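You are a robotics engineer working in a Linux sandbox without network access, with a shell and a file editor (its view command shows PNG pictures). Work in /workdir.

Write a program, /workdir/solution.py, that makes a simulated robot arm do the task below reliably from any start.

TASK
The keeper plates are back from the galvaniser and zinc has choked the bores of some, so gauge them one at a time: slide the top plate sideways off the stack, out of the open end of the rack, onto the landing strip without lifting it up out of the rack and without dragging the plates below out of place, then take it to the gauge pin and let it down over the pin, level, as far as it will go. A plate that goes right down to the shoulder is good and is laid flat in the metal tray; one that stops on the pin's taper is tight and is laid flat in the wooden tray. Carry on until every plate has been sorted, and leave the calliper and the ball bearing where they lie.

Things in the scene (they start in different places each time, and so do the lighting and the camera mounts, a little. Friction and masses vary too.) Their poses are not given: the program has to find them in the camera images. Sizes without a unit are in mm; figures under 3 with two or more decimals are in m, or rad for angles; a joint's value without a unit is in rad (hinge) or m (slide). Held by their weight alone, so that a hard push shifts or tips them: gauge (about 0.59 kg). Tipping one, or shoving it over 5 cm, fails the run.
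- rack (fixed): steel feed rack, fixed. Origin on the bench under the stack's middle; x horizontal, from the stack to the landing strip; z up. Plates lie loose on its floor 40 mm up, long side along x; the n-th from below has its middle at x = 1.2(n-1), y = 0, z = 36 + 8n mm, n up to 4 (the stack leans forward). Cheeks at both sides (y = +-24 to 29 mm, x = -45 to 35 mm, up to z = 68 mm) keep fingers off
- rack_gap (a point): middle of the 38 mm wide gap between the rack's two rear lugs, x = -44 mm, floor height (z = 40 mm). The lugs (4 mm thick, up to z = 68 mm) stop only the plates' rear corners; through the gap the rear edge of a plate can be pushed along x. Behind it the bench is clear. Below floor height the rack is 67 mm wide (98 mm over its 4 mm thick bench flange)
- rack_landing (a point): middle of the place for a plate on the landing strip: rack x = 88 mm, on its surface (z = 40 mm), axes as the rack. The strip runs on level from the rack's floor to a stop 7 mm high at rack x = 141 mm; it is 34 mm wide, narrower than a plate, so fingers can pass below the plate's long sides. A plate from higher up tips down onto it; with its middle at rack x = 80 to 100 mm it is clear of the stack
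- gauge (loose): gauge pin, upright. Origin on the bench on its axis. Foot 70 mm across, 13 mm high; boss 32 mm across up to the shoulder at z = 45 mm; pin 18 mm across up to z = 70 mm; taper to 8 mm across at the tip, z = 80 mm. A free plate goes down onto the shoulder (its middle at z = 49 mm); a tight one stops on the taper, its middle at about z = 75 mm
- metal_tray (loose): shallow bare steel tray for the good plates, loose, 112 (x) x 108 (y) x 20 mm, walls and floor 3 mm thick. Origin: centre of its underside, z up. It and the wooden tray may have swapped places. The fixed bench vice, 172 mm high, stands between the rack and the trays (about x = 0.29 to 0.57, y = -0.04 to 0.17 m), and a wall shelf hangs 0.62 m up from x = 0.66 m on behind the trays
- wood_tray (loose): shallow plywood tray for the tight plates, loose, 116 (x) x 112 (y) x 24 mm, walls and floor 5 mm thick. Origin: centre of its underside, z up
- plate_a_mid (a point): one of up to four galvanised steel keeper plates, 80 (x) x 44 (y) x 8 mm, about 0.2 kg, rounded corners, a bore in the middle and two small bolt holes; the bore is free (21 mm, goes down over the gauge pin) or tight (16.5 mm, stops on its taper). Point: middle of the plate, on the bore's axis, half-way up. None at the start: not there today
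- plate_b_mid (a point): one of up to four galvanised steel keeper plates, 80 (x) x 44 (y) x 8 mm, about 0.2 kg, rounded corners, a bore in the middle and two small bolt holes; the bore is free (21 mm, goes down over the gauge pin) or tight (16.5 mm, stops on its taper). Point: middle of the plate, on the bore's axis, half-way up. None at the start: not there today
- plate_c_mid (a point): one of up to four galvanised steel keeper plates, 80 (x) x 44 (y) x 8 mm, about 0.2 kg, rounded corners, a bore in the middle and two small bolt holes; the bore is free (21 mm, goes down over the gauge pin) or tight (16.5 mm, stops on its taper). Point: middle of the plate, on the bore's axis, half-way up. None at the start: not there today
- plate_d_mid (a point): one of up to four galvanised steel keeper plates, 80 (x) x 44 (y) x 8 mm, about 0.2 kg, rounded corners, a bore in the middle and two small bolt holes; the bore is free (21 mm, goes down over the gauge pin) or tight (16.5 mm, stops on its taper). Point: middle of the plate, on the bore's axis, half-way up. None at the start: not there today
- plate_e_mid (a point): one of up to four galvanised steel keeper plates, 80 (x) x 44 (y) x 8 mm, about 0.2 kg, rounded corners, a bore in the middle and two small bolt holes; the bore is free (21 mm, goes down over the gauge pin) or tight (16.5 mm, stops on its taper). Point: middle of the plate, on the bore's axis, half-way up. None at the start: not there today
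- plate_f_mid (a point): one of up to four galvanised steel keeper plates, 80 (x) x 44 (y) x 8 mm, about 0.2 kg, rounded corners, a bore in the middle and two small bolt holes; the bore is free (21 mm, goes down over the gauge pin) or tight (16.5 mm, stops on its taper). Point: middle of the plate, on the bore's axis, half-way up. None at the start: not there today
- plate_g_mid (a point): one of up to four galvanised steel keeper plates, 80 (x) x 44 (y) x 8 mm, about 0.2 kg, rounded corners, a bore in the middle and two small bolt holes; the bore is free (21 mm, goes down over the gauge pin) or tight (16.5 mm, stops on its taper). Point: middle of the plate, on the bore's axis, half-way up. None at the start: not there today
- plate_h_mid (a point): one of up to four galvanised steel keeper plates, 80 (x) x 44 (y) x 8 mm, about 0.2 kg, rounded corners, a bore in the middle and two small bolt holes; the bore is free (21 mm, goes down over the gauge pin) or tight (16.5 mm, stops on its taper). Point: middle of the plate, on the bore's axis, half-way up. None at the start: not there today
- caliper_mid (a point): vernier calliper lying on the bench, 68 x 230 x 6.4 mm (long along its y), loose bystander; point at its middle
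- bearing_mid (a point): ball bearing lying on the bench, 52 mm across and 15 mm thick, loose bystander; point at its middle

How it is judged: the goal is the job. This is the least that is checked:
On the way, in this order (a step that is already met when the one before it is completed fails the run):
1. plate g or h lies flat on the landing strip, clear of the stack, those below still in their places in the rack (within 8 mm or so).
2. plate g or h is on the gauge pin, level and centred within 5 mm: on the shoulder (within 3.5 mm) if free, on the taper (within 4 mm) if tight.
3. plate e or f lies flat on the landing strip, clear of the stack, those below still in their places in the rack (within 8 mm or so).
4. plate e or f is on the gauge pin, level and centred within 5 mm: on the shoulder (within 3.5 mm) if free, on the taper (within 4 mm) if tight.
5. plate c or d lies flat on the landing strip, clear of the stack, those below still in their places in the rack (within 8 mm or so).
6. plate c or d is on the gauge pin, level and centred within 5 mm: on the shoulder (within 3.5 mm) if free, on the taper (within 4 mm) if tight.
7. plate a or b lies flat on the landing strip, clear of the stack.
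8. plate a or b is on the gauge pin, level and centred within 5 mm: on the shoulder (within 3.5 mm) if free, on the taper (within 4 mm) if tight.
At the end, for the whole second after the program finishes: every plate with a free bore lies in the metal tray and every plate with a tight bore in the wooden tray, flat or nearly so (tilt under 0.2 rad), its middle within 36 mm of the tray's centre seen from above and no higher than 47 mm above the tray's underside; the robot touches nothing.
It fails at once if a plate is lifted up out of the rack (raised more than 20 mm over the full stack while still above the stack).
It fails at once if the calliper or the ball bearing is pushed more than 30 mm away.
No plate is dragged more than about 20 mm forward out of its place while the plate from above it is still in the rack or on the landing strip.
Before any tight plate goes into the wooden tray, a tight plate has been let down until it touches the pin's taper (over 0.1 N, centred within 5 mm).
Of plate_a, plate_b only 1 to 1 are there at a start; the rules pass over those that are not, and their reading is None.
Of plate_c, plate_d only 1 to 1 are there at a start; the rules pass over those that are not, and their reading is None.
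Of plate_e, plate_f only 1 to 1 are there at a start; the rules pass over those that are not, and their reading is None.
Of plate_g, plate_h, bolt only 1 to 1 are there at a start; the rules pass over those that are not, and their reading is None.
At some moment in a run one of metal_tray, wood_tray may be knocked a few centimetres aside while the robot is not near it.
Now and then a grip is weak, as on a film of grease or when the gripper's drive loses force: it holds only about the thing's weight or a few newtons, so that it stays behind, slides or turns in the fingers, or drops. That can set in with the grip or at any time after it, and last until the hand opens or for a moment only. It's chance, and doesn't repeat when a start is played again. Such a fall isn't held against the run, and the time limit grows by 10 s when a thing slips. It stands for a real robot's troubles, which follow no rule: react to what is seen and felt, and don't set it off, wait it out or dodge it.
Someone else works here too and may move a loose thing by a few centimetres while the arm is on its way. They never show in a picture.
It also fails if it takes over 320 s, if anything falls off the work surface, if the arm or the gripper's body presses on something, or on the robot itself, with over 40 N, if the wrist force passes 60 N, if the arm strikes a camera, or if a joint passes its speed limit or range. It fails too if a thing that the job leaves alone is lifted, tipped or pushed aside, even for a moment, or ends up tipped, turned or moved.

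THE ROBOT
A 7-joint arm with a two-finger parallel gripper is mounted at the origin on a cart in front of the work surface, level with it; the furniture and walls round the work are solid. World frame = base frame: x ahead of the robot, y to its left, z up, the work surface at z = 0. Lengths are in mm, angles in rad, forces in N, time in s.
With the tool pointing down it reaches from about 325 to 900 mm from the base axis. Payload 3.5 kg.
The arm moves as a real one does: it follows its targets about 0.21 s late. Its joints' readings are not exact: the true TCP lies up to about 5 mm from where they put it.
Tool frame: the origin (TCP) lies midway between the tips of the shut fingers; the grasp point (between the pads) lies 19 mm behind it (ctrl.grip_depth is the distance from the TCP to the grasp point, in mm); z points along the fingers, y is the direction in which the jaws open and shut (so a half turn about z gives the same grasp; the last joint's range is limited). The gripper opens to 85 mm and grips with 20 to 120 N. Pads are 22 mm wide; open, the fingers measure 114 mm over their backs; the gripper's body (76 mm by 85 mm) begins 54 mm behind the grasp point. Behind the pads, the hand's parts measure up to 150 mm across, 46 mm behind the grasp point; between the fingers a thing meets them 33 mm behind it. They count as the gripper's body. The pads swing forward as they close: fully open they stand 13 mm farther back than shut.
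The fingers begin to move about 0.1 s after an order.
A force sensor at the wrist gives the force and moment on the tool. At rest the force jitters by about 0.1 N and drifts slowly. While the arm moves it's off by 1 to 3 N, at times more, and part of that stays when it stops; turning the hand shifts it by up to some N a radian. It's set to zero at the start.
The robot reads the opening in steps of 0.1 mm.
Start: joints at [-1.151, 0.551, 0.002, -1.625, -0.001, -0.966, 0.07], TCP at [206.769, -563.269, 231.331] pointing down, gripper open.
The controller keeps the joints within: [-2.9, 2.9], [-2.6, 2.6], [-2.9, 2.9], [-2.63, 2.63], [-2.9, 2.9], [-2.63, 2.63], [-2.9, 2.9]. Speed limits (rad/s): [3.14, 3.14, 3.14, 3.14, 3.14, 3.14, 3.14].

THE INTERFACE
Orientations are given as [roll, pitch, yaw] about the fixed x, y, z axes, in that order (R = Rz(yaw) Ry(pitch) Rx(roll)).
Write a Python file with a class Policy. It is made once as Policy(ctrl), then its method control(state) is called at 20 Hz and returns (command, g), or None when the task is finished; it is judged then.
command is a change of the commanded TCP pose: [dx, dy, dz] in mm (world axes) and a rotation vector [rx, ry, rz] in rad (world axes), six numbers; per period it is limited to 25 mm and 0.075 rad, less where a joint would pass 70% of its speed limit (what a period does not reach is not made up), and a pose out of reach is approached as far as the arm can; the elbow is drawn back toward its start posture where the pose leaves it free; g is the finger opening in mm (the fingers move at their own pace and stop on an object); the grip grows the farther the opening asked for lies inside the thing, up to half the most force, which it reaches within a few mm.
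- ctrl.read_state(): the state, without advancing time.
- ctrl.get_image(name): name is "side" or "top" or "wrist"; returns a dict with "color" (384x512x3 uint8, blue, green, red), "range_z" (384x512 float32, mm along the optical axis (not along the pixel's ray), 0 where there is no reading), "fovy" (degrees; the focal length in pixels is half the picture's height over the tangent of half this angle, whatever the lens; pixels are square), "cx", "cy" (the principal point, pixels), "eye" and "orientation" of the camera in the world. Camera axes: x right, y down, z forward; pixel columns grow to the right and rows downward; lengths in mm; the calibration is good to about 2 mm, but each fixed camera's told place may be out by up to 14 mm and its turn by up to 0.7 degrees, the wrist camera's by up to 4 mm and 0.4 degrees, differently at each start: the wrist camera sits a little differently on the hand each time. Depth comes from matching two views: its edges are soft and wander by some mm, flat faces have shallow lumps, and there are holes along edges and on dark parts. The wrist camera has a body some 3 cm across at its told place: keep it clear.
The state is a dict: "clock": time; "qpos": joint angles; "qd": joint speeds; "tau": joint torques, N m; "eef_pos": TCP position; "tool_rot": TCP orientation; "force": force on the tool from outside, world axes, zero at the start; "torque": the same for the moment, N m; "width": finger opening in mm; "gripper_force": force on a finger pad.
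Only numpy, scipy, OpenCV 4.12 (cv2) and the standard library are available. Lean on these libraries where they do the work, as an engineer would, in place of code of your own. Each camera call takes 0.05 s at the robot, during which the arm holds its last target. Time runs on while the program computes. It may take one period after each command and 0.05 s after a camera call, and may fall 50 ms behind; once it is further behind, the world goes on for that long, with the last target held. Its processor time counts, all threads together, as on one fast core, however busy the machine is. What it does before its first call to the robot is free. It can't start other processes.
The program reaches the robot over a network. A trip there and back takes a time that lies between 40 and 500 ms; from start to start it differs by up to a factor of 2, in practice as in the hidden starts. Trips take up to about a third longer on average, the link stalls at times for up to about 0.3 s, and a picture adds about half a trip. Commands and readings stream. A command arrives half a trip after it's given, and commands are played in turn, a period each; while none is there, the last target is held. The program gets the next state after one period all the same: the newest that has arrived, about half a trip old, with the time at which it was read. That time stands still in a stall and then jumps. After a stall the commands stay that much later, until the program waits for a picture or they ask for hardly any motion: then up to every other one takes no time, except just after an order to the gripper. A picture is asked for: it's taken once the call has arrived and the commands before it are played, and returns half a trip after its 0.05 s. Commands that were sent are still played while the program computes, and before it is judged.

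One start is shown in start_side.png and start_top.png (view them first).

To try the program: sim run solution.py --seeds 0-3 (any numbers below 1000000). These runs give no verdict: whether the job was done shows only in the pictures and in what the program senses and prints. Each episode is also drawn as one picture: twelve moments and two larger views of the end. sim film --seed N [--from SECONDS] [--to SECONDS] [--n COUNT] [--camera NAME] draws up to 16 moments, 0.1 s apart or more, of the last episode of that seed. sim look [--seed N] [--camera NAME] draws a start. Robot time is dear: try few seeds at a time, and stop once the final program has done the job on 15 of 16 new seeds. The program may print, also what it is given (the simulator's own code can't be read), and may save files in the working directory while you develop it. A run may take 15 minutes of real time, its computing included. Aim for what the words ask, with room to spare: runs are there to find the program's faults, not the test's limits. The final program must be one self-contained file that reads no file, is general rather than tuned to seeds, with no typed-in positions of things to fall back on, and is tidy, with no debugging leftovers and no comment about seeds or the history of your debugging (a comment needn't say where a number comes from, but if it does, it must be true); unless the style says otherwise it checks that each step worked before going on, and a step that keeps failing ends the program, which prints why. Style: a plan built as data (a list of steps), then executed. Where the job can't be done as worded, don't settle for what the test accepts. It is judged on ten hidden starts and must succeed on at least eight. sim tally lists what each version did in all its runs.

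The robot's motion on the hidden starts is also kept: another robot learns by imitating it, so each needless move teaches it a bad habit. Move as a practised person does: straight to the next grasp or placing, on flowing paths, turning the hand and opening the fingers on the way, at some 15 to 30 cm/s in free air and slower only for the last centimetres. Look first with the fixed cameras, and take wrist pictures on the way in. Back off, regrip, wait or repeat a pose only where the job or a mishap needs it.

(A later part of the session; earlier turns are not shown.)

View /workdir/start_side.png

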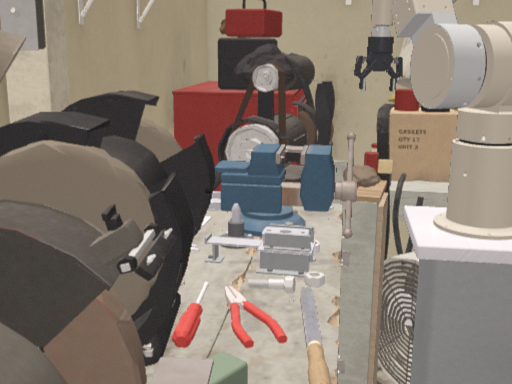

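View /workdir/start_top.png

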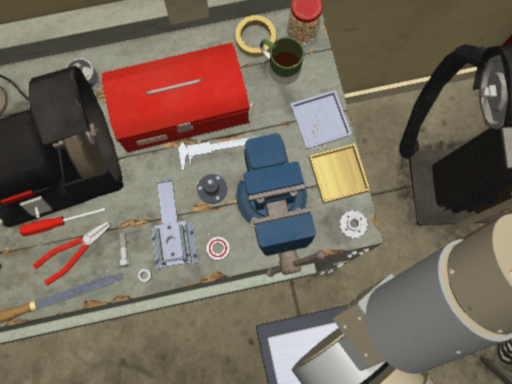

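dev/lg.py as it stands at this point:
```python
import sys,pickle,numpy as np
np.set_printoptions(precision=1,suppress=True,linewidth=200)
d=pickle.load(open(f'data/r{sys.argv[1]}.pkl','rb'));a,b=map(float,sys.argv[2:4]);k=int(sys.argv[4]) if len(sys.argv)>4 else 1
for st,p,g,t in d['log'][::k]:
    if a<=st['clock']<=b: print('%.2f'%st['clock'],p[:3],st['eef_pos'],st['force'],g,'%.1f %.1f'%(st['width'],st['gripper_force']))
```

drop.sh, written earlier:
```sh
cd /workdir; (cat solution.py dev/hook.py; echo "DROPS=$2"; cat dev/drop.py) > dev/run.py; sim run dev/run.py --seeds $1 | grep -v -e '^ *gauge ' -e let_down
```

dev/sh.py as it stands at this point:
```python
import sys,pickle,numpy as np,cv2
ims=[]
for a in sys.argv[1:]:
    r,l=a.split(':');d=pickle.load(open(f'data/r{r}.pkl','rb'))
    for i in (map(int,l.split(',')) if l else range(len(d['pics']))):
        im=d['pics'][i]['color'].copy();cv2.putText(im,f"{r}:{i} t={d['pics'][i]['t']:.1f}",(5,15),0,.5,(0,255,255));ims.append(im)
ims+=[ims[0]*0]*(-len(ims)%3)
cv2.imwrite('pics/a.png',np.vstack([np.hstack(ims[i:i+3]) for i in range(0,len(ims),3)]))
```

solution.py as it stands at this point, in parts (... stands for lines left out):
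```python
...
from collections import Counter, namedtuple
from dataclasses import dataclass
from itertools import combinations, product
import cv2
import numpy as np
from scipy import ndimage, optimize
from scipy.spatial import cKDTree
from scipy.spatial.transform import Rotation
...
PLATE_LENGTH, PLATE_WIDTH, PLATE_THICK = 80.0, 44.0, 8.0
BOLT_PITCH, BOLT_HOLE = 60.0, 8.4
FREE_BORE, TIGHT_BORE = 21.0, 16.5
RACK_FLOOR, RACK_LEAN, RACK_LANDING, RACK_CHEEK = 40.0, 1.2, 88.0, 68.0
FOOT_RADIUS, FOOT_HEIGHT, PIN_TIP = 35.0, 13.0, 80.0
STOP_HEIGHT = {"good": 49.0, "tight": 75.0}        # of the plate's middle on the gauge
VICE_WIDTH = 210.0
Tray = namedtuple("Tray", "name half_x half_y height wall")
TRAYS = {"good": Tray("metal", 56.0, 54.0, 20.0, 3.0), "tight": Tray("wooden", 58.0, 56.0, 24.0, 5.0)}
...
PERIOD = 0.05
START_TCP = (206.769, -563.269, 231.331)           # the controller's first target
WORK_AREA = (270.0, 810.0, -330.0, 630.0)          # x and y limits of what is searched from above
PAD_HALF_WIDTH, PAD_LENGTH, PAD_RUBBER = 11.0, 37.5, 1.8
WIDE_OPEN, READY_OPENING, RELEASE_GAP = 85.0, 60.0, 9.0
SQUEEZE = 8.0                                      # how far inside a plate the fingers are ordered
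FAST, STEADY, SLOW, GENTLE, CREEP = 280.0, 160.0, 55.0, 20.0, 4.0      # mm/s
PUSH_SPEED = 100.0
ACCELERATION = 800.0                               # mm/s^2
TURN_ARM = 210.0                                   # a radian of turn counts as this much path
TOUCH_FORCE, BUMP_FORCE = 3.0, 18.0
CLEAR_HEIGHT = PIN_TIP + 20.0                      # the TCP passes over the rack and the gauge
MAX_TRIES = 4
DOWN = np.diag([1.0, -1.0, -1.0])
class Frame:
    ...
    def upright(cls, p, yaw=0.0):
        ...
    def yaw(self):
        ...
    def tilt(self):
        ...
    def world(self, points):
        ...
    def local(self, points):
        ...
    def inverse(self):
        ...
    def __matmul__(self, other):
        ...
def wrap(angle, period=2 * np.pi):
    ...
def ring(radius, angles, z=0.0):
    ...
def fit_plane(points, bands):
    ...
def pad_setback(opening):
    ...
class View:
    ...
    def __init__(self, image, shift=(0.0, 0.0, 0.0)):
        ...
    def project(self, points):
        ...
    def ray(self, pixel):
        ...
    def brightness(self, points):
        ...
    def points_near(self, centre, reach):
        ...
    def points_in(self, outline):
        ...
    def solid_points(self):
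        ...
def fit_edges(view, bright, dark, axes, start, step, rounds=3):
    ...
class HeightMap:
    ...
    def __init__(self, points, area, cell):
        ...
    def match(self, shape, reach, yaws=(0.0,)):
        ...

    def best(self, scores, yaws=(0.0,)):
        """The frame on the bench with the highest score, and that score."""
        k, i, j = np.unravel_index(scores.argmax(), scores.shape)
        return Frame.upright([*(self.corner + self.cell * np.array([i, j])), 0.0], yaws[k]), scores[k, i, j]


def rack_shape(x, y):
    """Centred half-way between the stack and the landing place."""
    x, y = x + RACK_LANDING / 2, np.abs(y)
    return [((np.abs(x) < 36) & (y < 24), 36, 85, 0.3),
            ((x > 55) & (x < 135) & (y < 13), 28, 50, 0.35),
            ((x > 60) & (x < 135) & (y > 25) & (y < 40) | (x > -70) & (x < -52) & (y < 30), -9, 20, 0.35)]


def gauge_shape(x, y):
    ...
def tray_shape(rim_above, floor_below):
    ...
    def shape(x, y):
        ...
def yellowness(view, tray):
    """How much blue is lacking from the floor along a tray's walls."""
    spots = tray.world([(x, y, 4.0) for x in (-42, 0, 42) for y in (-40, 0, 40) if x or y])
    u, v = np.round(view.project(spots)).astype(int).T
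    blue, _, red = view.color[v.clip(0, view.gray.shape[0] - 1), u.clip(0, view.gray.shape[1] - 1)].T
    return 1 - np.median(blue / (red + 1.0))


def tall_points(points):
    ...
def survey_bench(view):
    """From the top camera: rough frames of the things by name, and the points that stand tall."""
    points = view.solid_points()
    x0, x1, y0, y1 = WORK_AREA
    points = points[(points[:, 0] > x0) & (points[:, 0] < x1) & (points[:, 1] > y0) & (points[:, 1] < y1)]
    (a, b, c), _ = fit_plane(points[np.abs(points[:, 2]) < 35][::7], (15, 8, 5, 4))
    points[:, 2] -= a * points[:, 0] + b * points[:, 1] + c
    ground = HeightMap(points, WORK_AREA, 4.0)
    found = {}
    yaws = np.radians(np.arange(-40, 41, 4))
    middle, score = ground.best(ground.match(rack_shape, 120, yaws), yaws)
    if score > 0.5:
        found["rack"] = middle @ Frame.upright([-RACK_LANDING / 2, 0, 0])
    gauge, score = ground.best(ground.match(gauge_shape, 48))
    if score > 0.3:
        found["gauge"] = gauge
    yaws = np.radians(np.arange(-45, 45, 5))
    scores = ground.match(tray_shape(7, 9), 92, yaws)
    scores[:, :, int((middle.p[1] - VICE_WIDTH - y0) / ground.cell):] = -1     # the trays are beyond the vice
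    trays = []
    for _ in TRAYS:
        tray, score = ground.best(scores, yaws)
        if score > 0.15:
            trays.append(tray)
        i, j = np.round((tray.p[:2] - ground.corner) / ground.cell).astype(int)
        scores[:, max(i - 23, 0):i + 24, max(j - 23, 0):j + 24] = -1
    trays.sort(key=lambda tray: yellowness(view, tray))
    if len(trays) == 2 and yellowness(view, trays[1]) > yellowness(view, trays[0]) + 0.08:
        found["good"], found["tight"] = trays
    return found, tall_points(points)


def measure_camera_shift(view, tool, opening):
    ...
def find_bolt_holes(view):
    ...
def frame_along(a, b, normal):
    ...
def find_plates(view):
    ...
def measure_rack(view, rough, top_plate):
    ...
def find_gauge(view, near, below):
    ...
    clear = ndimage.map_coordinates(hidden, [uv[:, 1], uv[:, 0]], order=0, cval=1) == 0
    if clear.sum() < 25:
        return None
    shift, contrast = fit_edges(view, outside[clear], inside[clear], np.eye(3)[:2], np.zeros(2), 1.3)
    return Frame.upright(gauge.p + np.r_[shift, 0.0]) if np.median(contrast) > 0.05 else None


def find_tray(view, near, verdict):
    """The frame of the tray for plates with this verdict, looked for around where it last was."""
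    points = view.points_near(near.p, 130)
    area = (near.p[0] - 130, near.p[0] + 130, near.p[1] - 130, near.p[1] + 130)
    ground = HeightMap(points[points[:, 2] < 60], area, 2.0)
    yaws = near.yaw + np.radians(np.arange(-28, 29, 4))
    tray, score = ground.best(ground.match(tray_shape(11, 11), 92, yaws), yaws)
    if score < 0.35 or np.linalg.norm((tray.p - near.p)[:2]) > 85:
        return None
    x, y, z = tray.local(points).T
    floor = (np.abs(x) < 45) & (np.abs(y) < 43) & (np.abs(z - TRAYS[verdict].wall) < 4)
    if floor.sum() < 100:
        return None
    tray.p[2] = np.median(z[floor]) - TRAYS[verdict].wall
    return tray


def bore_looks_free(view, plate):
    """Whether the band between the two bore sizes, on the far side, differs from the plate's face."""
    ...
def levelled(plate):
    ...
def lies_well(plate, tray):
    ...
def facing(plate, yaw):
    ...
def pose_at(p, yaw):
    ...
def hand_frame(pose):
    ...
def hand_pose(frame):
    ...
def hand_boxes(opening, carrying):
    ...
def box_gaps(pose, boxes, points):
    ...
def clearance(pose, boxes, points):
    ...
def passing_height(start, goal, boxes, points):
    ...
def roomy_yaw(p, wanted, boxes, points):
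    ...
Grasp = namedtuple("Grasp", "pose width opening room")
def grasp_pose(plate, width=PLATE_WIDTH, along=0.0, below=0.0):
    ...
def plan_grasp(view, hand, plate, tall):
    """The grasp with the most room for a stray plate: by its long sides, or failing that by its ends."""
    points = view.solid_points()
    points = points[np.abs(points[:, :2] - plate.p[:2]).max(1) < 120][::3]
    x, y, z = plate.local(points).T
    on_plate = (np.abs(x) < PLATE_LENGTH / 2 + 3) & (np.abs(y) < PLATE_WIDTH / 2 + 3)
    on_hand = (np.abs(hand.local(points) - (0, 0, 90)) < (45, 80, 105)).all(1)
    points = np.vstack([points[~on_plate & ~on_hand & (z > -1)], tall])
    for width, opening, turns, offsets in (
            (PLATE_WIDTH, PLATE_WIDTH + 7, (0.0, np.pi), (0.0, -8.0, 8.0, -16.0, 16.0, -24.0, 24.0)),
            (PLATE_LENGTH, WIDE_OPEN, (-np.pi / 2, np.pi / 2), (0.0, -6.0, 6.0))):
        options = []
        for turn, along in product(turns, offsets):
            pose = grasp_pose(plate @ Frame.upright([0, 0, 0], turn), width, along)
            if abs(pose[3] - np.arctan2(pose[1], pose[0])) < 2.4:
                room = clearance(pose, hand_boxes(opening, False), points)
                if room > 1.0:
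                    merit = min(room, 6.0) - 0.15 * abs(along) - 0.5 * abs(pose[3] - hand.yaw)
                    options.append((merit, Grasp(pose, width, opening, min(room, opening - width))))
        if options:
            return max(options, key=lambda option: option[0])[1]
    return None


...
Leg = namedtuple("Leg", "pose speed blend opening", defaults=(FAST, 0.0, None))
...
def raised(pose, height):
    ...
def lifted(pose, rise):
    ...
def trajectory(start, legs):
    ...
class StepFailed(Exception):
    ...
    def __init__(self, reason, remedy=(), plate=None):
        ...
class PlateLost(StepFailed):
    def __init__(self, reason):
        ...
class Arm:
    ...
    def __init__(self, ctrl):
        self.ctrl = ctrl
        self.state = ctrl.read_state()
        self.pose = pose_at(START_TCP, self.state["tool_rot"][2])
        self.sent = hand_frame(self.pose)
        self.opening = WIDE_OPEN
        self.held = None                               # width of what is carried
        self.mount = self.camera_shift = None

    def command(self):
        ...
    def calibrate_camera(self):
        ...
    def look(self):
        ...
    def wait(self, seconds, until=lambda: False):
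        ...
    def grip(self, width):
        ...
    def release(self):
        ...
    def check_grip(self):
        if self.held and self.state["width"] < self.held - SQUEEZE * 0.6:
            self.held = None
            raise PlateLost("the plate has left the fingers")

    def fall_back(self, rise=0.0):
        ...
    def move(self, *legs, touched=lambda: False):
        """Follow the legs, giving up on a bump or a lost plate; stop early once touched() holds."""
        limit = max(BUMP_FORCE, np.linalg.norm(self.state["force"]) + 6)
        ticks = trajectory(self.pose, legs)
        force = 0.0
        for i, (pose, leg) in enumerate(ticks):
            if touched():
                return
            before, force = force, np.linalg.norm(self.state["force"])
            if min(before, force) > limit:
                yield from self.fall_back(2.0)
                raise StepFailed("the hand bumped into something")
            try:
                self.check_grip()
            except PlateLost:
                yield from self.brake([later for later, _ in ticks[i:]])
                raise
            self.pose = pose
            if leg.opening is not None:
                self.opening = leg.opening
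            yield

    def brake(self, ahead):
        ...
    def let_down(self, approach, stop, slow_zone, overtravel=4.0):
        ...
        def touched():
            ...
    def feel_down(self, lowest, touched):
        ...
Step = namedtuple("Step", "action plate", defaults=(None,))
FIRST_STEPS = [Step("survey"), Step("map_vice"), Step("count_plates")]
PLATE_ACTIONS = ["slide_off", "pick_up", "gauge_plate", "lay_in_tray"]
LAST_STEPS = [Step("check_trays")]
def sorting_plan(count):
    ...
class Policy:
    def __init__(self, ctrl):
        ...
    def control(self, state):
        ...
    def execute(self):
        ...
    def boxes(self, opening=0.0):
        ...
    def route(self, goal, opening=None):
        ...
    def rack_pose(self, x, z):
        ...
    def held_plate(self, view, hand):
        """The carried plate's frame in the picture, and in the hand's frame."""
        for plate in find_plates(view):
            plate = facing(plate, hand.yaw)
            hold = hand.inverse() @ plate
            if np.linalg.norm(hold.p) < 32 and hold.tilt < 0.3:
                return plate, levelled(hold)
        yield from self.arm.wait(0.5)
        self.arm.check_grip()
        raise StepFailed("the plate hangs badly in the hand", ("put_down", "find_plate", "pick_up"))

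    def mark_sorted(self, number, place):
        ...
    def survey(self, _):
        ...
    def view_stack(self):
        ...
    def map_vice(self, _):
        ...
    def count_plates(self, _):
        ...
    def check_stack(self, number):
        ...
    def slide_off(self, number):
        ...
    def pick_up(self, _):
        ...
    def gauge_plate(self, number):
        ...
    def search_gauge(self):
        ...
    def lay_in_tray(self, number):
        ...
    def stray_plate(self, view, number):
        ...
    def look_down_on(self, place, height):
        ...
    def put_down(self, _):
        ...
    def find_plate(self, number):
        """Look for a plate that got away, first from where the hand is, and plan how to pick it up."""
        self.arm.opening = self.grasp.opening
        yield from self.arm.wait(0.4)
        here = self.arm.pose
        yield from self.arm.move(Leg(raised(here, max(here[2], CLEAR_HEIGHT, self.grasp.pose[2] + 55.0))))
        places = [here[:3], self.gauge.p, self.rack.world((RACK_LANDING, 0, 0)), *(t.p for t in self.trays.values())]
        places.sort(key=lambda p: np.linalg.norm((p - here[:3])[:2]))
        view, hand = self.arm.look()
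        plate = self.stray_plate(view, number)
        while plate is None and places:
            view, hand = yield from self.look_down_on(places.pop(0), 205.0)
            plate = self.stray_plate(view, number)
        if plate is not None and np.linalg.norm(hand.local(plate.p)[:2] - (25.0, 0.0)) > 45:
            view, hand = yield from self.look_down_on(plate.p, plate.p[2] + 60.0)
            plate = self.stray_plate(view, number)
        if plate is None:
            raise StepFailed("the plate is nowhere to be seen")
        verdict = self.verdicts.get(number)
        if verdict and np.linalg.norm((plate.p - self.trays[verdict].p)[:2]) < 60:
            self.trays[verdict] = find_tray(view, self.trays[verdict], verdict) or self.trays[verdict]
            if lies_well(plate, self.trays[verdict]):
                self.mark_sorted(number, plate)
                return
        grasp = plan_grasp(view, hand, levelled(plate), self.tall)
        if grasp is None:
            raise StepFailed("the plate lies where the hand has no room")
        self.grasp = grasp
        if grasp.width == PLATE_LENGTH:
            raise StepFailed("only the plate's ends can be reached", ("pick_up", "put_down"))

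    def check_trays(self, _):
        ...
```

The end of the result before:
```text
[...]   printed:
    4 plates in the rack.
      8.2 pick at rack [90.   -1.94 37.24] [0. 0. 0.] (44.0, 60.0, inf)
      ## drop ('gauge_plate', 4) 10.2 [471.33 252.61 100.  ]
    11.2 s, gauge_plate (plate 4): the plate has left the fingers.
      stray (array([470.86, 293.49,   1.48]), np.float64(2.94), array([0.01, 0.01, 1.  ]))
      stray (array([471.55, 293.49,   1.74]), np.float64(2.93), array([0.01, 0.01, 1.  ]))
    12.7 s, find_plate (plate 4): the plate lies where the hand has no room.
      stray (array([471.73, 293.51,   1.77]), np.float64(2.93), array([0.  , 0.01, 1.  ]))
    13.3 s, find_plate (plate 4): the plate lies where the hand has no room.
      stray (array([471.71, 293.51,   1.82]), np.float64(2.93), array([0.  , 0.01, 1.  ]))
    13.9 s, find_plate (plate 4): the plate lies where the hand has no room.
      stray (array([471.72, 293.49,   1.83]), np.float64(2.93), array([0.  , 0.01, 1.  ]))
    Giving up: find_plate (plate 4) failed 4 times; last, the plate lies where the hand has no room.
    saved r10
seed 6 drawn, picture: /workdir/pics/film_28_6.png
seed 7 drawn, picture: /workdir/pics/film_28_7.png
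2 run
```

```bash
cd /workdir; python3 - <<'E'
import pickle,numpy as np
d=pickle.load(open('data/r11.pkl','rb'));print([(i,round(p['t'],1)) for i,p in enumerate(d['pics'])])
print([(round(st['clock'],2),st['force'].round()) for st,*_ in d['log'] if np.linalg.norm(st['force'])>16])
E
python3 dev/sh.py 11:6,7,10,11,14,-2,-5 10:5,6; python3 dev/lg.py 11 12.8 25 6
```

View /workdir/pics/a.png

```text
[(0, 0.1), (1, 0.6), (2, 4.1), (3, 5.9), (4, 8.7), (5, 12.1), (6, 13.1), (7, 25.7), (8, 29.8), (9, 33.9), (10, 35.7), (11, 40.9), (12, 48.8), (13, 51.4), (14, 53.3), (15, 55.8), (16, 56.9), (17, 61.3), (18, 63.9), (19, 69.3), (20, 71.8), (21, 75.6), (22, 83.5), (23, 86.0), (24, 90.1), (25, 91.7), (26, 92.7), (27, 93.4), (28, 94.0), (29, 94.6), (30, 94.9)]
[(19.92, array([-3.,  3., 35.])), (19.98, array([-8., -0., 29.])), (20.02, array([-4.,  0., 18.])), (20.07, array([-3.,  1., 18.])), (20.12, array([-4.,  1., 21.])), (20.15, array([-3.,  1., 19.])), (20.15, array([-3.,  1., 19.])), (20.15, array([-3.,  1., 19.])), (20.15, array([-3.,  1., 19.])), (28.37, array([-1.,  2., 22.])), (52.21, array([-4., -0., 19.])), (52.26, array([-5., -1., 21.])), (52.31, array([-7., -1., 27.])), (52.36, array([-7., -1., 26.])), (52.41, array([-8., -1., 30.])), (52.46, array([-8., -1., 31.]))]
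13.32 [474.5 266.8 100. ] [472.5 266.   99.9] [-0.3 -0.5 -0.2] 85.0 60.6 0.0
13.62 [483.6 266.8 100. ] [474.1 266.4 100.4] [-0.8  0.2 -0.5] 85.0 85.0 0.0
13.93 [493.2 266.7 100. ] [482.1 266.4  99.9] [-0.8 -0.4 -0.9] 85.0 85.0 0.0
14.22 [502.8 266.7 100. ] [491.5 266.5  99.6] [-0.7 -0.6  0.1] 85.0 85.0 0.0
14.53 [507.1 266.7  80.1] [500.9 266.7  99.3] [-0.4  0.1  0.8] 85.0 85.0 0.0
14.82 [507.1 266.7  31.6] [506.9 267.3  86.1] [-0.7 -0.1  0.7] 85.0 85.0 0.0
15.12 [507.1 266.7   5.8] [507.  266.9  39.2] [0.8 0.8 0. ] 85.0 85.0 0.0
15.42 [507.1 266.7  -3.2] [507.4 266.5  10. ] [0.3 0.5 0.2] 85.0 85.0 0.0
15.72 [507.1 266.7  -3.4] [507.2 266.6  -2.1] [0.2 0.6 0. ] 85.0 85.0 0.0
16.02 [507.1 266.7  -4.6] [507.2 266.7  -3.3] [0.4 0.1 0. ] 85.0 85.0 0.0
16.32 [507.1 266.7  -5.8] [507.2 266.6  -4.4] [ 0.1 -0.1  0. ] 85.0 85.0 0.0
16.62 [507.1 266.7  -7. ] [507.2 266.6  -5.6] [ 0.3 -0.2 -0.2] 85.0 85.0 0.0
16.92 [507.1 266.7  -8.2] [507.2 266.7  -6.8] [ 0.2 -0.2  0.2] 85.0 85.0 0.0
17.23 [507.1 266.7  -8.8] [507.2 266.7  -8. ] [-0.1 -0.   0.1] 85.0 85.0 0.0
17.52 [507.1 266.7 -10. ] [507.1 266.7  -8.6] [ 0.1  0.1 -0.1] 85.0 85.0 0.0
17.82 [507.1 266.7 -10.6] [507.2 266.7  -9.3] [ 0.1  0.  -0.1] 85.0 85.0 0.0
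18.12 [507.1 266.7 -11.4] [507.2 266.7 -10.1] [ 0.1  0.1 -0.1] 85.0 85.0 0.0
18.43 [507.1 266.7 -12.4] [507.1 266.7 -11.1] [-0.   0.3  0.2] 85.0 85.0 0.0
18.73 [507.1 266.7 -13.2] [507.2 266.7 -11.7] [-0.  -0.   0.3] 85.0 85.0 0.0
19.02 [507.1 266.7 -14. ] [507.2 266.7 -12.7] [-0.2 -0.1  0.1] 85.0 85.0 0.0
19.32 [507.1 266.7 -14.6] [507.2 266.7 -13.5] [0.3 0.2 0.2] 85.0 85.0 0.0
19.62 [507.1 266.7 -14.6] [507.2 266.7 -14.2] [ 0.4 -0.1  0.3] 77.0 85.0 0.0
19.92 [507.1 266.7 -14.6] [507.5 266.7 -13.7] [-2.9  3.4 34.5] 72.0 80.1 18.7
20.15 [507.1 266.7  21.2] [507.6 266.7 -12.7] [-3.1  1.1 19.3] 72.0 78.1 71.3
20.52 [506.8 267.2  88. ] [506.  266.3  -8.7] [-0.6 -0.4 -2.8] 72.0 77.8 72.3
20.82 [501.8 275.8 100. ] [506.9 266.6  46.3] [-0.8 -0.6 -0.5] 72.0 77.8 72.3
21.12 [493.5 290.  100. ] [506.6 269.3  94.7] [ 0.4 -0.3 -1.7] 72.0 77.8 72.3
21.43 [485.2 304.3 100. ] [498.7 279.7 100.1] [-0.4  0.4 -2.3] 72.0 77.8 72.3
21.73 [478.1 316.4 100. ] [490.6 293.5 100.5] [-1.3  0.7 -1.5] 72.0 77.8 72.3
22.02 [476.9 318.4  94.6] [482.5 307.5 100.6] [-0.7 -0.2 -1.7] 72.0 77.8 72.3
22.32 [476.9 318.4  71.6] [477.9 316.3 100.4] [-1.9  0.4 -2.2] 72.0 77.8 72.3
22.62 [476.9 318.4  55.5] [477.3 318.2  86.9] [-0.7  0.6 -2.6] 72.0 77.8 72.3
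22.92 [476.9 318.4  39.5] [476.7 318.5  67. ] [-0.6  0.3 -1.9] 72.0 77.8 72.3
23.23 [476.9 318.4  27.8] [476.9 318.6  50.7] [-0.4 -0.6 -1.6] 72.0 77.8 72.3
23.52 [476.9 318.4  26.2] [476.8 318.5  34.7] [-0.8  0.  -2.4] 72.0 77.8 72.3
23.82 [476.9 318.5  27. ] [476.9 318.5  27.3] [-1.7  0.7  5.3] 72.0 77.8 73.2
24.12 [476.9 318.5  27. ] [477.4 318.5  27.3] [-2.4 -0.7  8.2] 85.0 77.8 73.4
24.43 [476.9 318.5  27. ] [477.4 318.9  27.1] [-0.5 -0.4 -0.2] 85.0 85.0 0.0
24.73 [476.9 318.5  30.5] [477.  318.6  26.9] [-0.6 -0.4  0. ] 85.0 85.0 0.0
```

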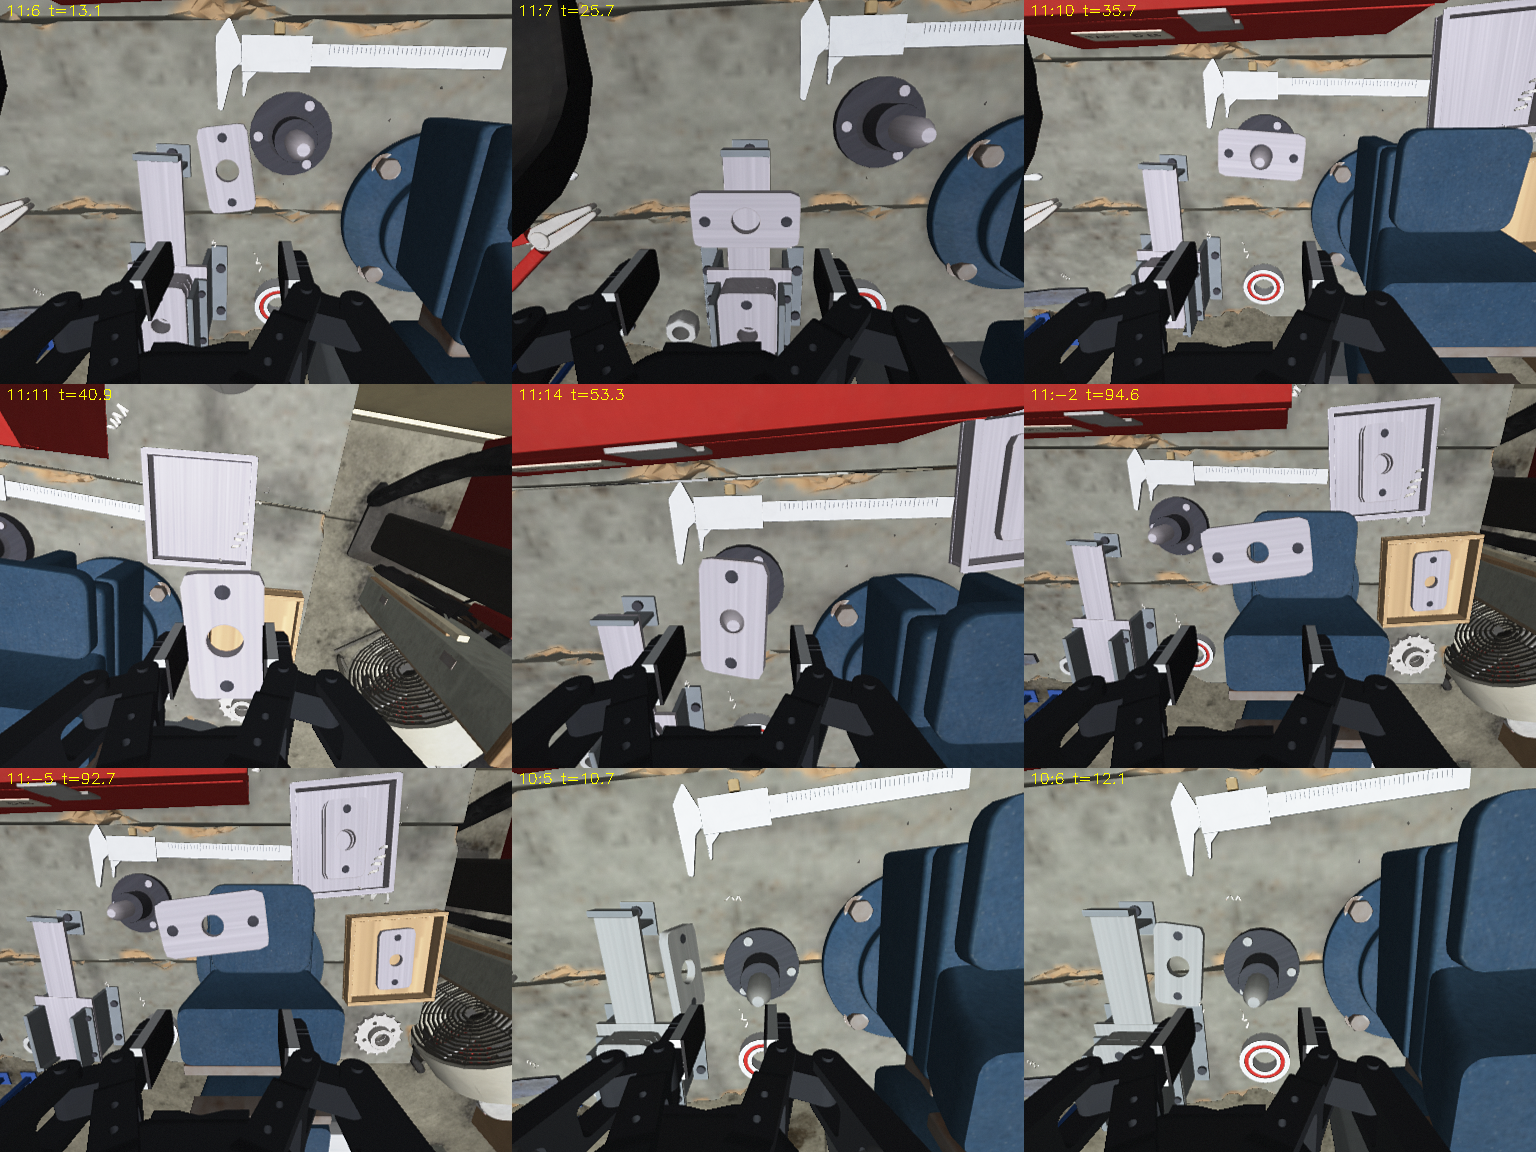

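```bash
cd /workdir; python3 - <<'E'
s=open('solution.py').read()
def R(a,b):
    global s
    assert s.count(a)==1,a
    s=s.replace(a,b)
def RB(a,b,new):
    global s
    i=s.index(a);j=s.index(b,i);s=s[:i]+new+s[j:]
R("(z > -1)], tall])","(z > -1)], tall[plate.local(tall)[:, 2] > 3]])")
R("turn), width, along)","turn), width, along, -0.7 if width == PLATE_WIDTH else -2.0)")
R('''            except PlateLost:
                yield from self.brake([later for later, _ in ticks[i:]])
                raise
''','''            except PlateLost:
                sinking = pose[2] < self.pose[2] - 0.1
                yield from self.fall_back() if sinking else self.brake([later for later, _ in ticks[i:]])
                raise
''')
R('''            self.held = None
            raise PlateLost("the plate has left''','''            self.held, self.opening = None, min(self.held + RELEASE_GAP, WIDE_OPEN)
            raise PlateLost("the plate has left''')
R("yield from self.arm.wait(0.4)\n        here","yield from self.arm.wait(0.5)\n        here")
RB("def find_tray(","    x, y, z = tray.local",'''def find_tray(view, near, verdict):
    """The frame of the tray for plates with this verdict, looked for around where it last was."""
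    reach = 166
    points = view.points_near(near.p, reach)
    area = (near.p[0] - reach, near.p[0] + reach, near.p[1] - reach, near.p[1] + reach)
    ground = HeightMap(points[points[:, 2] < 60], area, 2.0)
    yaws = near.yaw + np.radians(np.arange(-24, 25, 4))
    for tray in ground.peaks(ground.match(tray_shape(11, 11), 86, yaws), yaws, 0.35):
        wooden = yellowness(view, tray) > 0.11
        if wooden == (TRAYS[verdict].name == "wooden") and np.linalg.norm((tray.p - near.p)[:2]) < 110:
            break
    else:
        return None
''')
RB("    trays = []\n    for _ in TRAYS","    if len(trays) == 2",'''    trays = sorted(ground.peaks(scores, yaws, 0.15), key=lambda tray: yellowness(view, tray))
''')
R('''

def rack_shape''','''
    def peaks(self, scores, yaws, least, apart=92.0):
        """The frames of the best two matches that lie apart, as far as they score enough."""
        frames, n = [], int(apart / self.cell)
        for _ in range(2):
            frame, score = self.best(scores, yaws)
            if score > least:
                frames.append(frame)
            i, j = np.round((frame.p[:2] - self.corner) / self.cell).astype(int)
            scores[:, max(i - n, 0):i + n + 1, max(j - n, 0):j + n + 1] = -1
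        return frames


def rack_shape''')
R("return 1 - np.median(blue / (red + 1.0))","return 1 - np.percentile(blue / (red + 1.0), 30)")
open('solution.py','w').write(s)
E
cat > dev/ty.py <<'E'
import pickle,time,sys,glob
sys.path.insert(0,'.')
import solution
from solution import *
np.set_printoptions(precision=1,suppress=True,linewidth=200)
for r in sys.argv[1:]:
    d=pickle.load(open(f'data/r{r}.pkl','rb'));f,_=survey_bench(View(d['pics'][0]));o=[];T=0
    for i,p in enumerate(d['pics']):
        if p['name']=='wrist' and -130<p['eye'][1]<0 and p['eye'][2]>290:
            v=View(p,d['shift'])
            for k in TRAYS:
                t0=time.process_time();t=find_tray(v,f[k],k);T=max(T,time.process_time()-t0);o.append((k[0],t and round(float(yellowness(v,t)),2)))
    print(r,o,round(T,3))
E
python3 dev/ty.py 2 3 4 5 6 7 11
bash dev/drop.sh 8-10 "{('lay_in_tray',4):lambda p,s:p[1]<100,('lay_in_tray',3):lambda p,s:p[1]<-25,('gauge_plate',2):lambda p,s:p[1]<235,('lay_in_tray',2):lambda p,s:p[1]<30,('lay_in_tray',1):lambda p,s:p[1]<165}" | grep -v hold
```

```text
2 [('g', -0.06), ('t', 0.21), ('g', None), ('t', 0.24), ('g', None), ('t', 0.24), ('g', None), ('t', 0.24), ('g', None), ('t', 0.24)] 0.064
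3 [('g', -0.08), ('t', None), ('g', -0.1), ('t', None), ('g', -0.06), ('t', 0.16), ('g', -0.06), ('t', 0.16), ('g', -0.06), ('t', 0.16), ('g', -0.07), ('t', 0.16)] 0.182
4 [('g', -0.01), ('t', None), ('g', -0.01), ('t', 0.29), ('g', -0.01), ('t', 0.28), ('g', -0.01), ('t', None), ('g', -0.01), ('t', 0.32)] 0.068
5 [('g', -0.03), ('t', None), ('g', -0.03), ('t', 0.34), ('g', -0.03), ('t', None), ('g', -0.04), ('t', 0.33), ('g', -0.04), ('t', 0.34)] 0.063
6 [('g', -0.02), ('t', 0.3), ('g', -0.03), ('t', 0.26), ('g', -0.03), ('t', 0.28), ('g', -0.02), ('t', 0.28), ('g', -0.02), ('t', 0.27)] 0.178
7 [('g', -0.06), ('t', None), ('g', -0.05), ('t', 0.24), ('g', -0.05), ('t', 0.22), ('g', -0.05), ('t', 0.21), ('g', -0.05), ('t', 0.22)] 0.062
11 [('g', -0.02), ('t', None), ('g', None), ('t', 0.26), ('g', -0.04), ('t', 0.31), ('g', -0.02), ('t', 0.26), ('g', -0.02), ('t', 0.26)] 0.062
seed 8: ran (21.13 s, 0.25 s of it while the program computed)
  peaks (forces smoothed over 0.04 s; joint_speed as a share of its limit): {'wrist_N': 9.94, 'joint_speed': 0.2}; upsets: ['gauge was moved 16 mm at 7.6 s', 'wood_tray knocked at 16.1 s']
  printed:
    3 plates in the rack.
      8.5 pick at rack [83.33 -1.15 36.62] [0. 0. 0.] (44.0, 60.0, inf)
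    Plate 3 stops 48.3 mm up: good.
      ## drop ('lay_in_tray', 3) 15.0 [557.06 -37.56 165.  ]
    16.1 s, lay_in_tray (plate 3): the plate has left the fingers.
      stray (array([564.75, -39.35,  21.79]), np.float64(-2.84), array([0.01, 0.01, 1.  ]))
      stray (array([564.58, -38.44,  22.16]), np.float64(-2.84), array([0.  , 0.01, 1.  ]))
    17.5 s, find_plate (plate 3): the plate lies where the hand has no room.
      stray (array([564.68, -38.57,  22.23]), np.float64(-2.84), array([0.01, 0.01, 1.  ]))
    18.1 s, find_plate (plate 3): the plate lies where the hand has no room.
      stray (array([564.68, -38.58,  22.23]), np.float64(-2.84), array([0.01, 0.01, 1.  ]))
    18.8 s, find_plate (plate 3): the plate lies where the hand has no room.
      stray (array([564.68, -38.63,  22.25]), np.float64(-2.84), array([0.01, 0.01, 1.  ]))
    Giving up: find_plate (plate 3) failed 4 times; last, the plate lies where the hand has no room.
    saved r12
seed 9: ran (83.96 s, 0.96 s of it while the program computed)
  peaks (forces smoothed over 0.04 s; joint_speed as a share of its limit): {'wrist_N': 11.33, 'joint_speed': 0.4}; upsets: ['gauge was moved 22 mm at 6.7 s', 'wood_tray knocked at 40.5 s']
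  printed:
    4 plates in the rack.
      8.1 pick at rack [84.42 -0.89 36.  ] [0. 0. 0.] (44.0, 60.0, inf)
    Plate 4 stops 48.4 mm up: good.
      ## drop ('lay_in_tray', 4) 13.8 [524.64  91.3  200.31]
    14.5 s, lay_in_tray (plate 4): the plate has left the fingers.
      stray (array([541.56,  91.72, 135.01]), np.float64(3.09), array([-0.  ,  0.01,  1.  ]))
      stray (array([541.59,  92.62, 136.09]), np.float64(3.09), array([-0.,  0.,  1.]))
      16.0 pick at rack [ 133.54 -235.06  132.11] [-0.1  0.   0. ] (44.0, 51.0, 7.0)
      tray good (array([596.  , -78.  ,  -1.81]), np.float64(-0.09), array([-14.  ,  -4.  ,  -1.81]))
      27.1 pick at rack [83.18 -0.99 36.07] [0.01 0.   0.  ] (44.0, 60.0, inf)
    Plate 3 stops 73.9 mm up: tight.
      ## drop ('lay_in_tray', 3) 32.8 [441.12 -27.07 200.52]
    33.3 s, lay_in_tray (plate 3): the plate has left the fingers.
      stray (array([450.69, -88.98,   7.98]), np.float64(-2.41), array([-0.  ,  0.01,  1.  ]))
      stray (array([450.06, -88.03,   7.64]), np.float64(-2.41), array([0., 0., 1.]))
      tray tight (array([454.  , -82.  ,  -1.35]), np.float64(0.07), array([-16.  ,  -4.  ,  -1.35]))
      in tray [-4.35 -5.74  8.99] 0.005
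      39.9 pick at rack [83.3  -0.66 36.07] [0.01 0.   0.  ] (44.0, 60.0, inf)
      ## drop ('gauge_plate', 2) 42.1 [490.  228.9 100. ]
    43.1 s, gauge_plate (plate 2): the plate has left the fingers.
      stray (array([476.73, 265.05,   1.5 ]), np.float64(-2.91), array([-0.  ,  0.01,  1.  ]))
      stray (array([476.83, 264.74,   2.14]), np.float64(-2.91), array([-0.  ,  0.01,  1.  ]))
    44.6 s, find_plate (plate 2): only the plate's ends can be reached.
      44.6 pick at rack [ 77.89 -66.03  -9.58] [-1.38  0.    0.  ] (80.0, 85.0, 5.0)
      stray (array([483.97, 325.16,  41.45]), np.float64(-1.52), array([-0.  ,  0.01,  1.  ]))
      55.5 pick at rack [86.68 -0.11 37.48] [-1.57  0.    0.  ] (44.0, 51.0, np.float64(6.3820873043321))
    Plate 2 stops 73.9 mm up: tight.
      ## drop ('lay_in_tray', 2) 63.4 [467.67  20.29 200.52]
    64.1 s, lay_in_tray (plate 2): the plate has left the fingers.
      stray (array([430.8 , -54.83,  16.41]), np.float64(0.24), array([0.  , 0.01, 1.  ]))
      stray (array([432.02, -52.04,  15.58]), np.float64(-2.91), array([-0.  ,  0.01,  1.  ]))
      tray tight (array([444.  , -68.  ,  -1.14]), np.float64(0.14), array([-10.  ,  14.  ,   0.21]))
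      in tray [-9.65 17.47 16.72] 0.006
      72.0 pick at rack [88.2  -1.39 36.05] [0. 0. 0.] (44.0, 60.0, inf)
    Plate 1 stops 48.4 mm up: good.
      ## drop ('lay_in_tray', 1) 77.7 [503.51 153.41 199.91]
    78.4 s, lay_in_tray (plate 1): the plate has left the fingers.
      stray (array([551.87, 192.4 ,   1.02]), np.float64(-1.74), array([0.01, 0.01, 1.  ]))
      stray (array([552.35, 193.1 ,   2.08]), np.float64(-1.74), array([-0.  ,  0.01,  1.  ]))
    80.1 s, find_plate (plate 1): the plate lies where the hand has no room.
      stray (array([552.28, 192.84,   2.14]), np.float64(-1.74), array([0.  , 0.01, 1.  ]))
    80.8 s, find_plate (plate 1): the plate lies where the hand has no room.
      stray (array([552.36, 192.87,   2.07]), np.float64(-1.74), array([-0.  ,  0.01,  1.  ]))
    81.5 s, find_plate (plate 1): the plate lies where the hand has no room.
      stray (array([552.34, 192.88,   2.05]), np.float64(-1.74), array([-0.  ,  0.01,  1.  ]))
    Giving up: find_plate (plate 1) failed 4 times; last, the plate lies where the hand has no room.
    saved r14
seed 10: ran (80.28 s, 0.98 s of it while the program computed)
  peaks (forces smoothed over 0.04 s; joint_speed as a share of its limit): {'wrist_N': 16.71, 'joint_speed': 0.39}; upsets: ['metal_tray knocked at 16.8 s']
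  printed:
    3 plates in the rack.
      8.5 pick at rack [82.96 -2.1  36.64] [0.01 0.   0.  ] (44.0, 60.0, inf)
    10.6 s, gauge_plate (plate 3): the plate has left the fingers.
      stray (array([480.31, 308.68,  41.29]), np.float64(3.05), array([0., 0., 1.]))
      11.2 pick at rack [81.44 -3.17 38.27] [0.01 0.   0.  ] (44.0, 51.0, 7.0)
    Plate 3 stops 74.3 mm up: tight.
      ## drop ('lay_in_tray', 3) 17.2 [558.58 -34.32 199.72]
    17.8 s, lay_in_tray (plate 3): the plate has left the fingers.
      stray (array([555.44, -47.61,  25.22]), np.float64(-3.13), array([0.  , 0.01, 1.  ]))
      tray tight (array([610.  , -78.  ,  -2.87]), np.float64(0.09), array([ 0.  , -8.  , -2.87]))
      18.3 pick at rack [ 192.15 -350.05   22.19] [0.12 0.   0.  ] (44.0, 51.0, np.float64(5.495003436185868))
      tray tight (array([610.  , -78.  ,  -2.86]), np.float64(0.09), array([0.  , 0.  , 0.01]))
      32.7 pick at rack [82.69 -1.89 36.72] [0. 0. 0.] (44.0, 60.0, inf)
      ## drop ('gauge_plate', 2) 35.0 [488.21 226.37 100.  ]
    36.0 s, gauge_plate (plate 2): the plate has left the fingers.
      stray (array([461.79, 260.38,   1.37]), np.float64(-2.77), array([-0.  ,  0.01,  1.  ]))
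      stray (array([462.47, 259.98,   1.64]), np.float64(-2.77), array([-0.,  0.,  1.]))
    37.6 s, find_plate (plate 2): only the plate's ends can be reached.
      37.6 pick at rack [ 71.34 -58.76  -9.14] [-1.1  0.   0. ] (80.0, 85.0, np.float64(1.5587794520499045))
      stray (array([487.19, 311.43,  41.22]), np.float64(-1.67), array([-0.,  0.,  1.]))
      48.1 pick at rack [88.01  0.27 38.2 ] [-1.57  0.    0.  ] (44.0, 51.0, 7.0)
    Plate 2 stops 48.9 mm up: good.
      ## drop ('lay_in_tray', 2) 55.6 [449.16  29.11 199.72]
    56.3 s, lay_in_tray (plate 2): the plate has left the fingers.
      stray (array([453.79,  36.55, 173.44]), np.float64(2.78), array([0.01, 0.  , 1.  ]))
      stray (array([454.29,  36.16, 173.55]), np.float64(2.78), array([0.  , 0.01, 1.  ]))
      57.9 pick at rack [  83.06 -276.92  170.52] [-0.26  0.    0.  ] (44.0, 51.0, 7.0)
      tray good (array([496.  , -80.  ,  -2.41]), np.float64(0.07), array([ 30.  , -10.  ,  -2.41]))
      68.8 pick at rack [87.   -1.73 36.7 ] [0. 0. 0.] (44.0, 60.0, inf)
    Plate 1 stops 74.4 mm up: tight.
      ## drop ('lay_in_tray', 1) 73.9 [501.1  156.26 197.59]
    74.6 s, lay_in_tray (plate 1): the plate has left the fingers.
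      stray (array([598.02, 173.05,   4.55]), np.float64(-2.54), array([-0.04, -0.  ,  1.  ]))
      stray (array([598.77, 172.92,   5.05]), np.float64(-2.53), array([-0.04, -0.  ,  1.  ]))
    76.4 s, find_plate (plate 1): the plate lies where the hand has no room.
      stray (array([598.73, 173.03,   5.13]), np.float64(-2.53), array([-0.03, -0.01,  1.  ]))
    77.1 s, find_plate (plate 1): the plate lies where the hand has no room.
      stray (array([598.78, 173.06,   5.12]), np.float64(-2.53), array([-0.03, -0.01,  1.  ]))
    77.8 s, find_plate (plate 1): the plate lies where the hand has no room.
      stray (array([598.77, 173.06,   5.09]), np.float64(-2.53), array([-0.04, -0.01,  1.  ]))
    Giving up: find_plate (plate 1) failed 4 times; last, the plate lies where the hand has no room.
    saved r13
seed 8 drawn, picture: /workdir/pics/film_31_8.png
seed 9 drawn, picture: /workdir/pics/film_31_9.png
seed 10 drawn, picture: /workdir/pics/film_31_10.png
3 run
```

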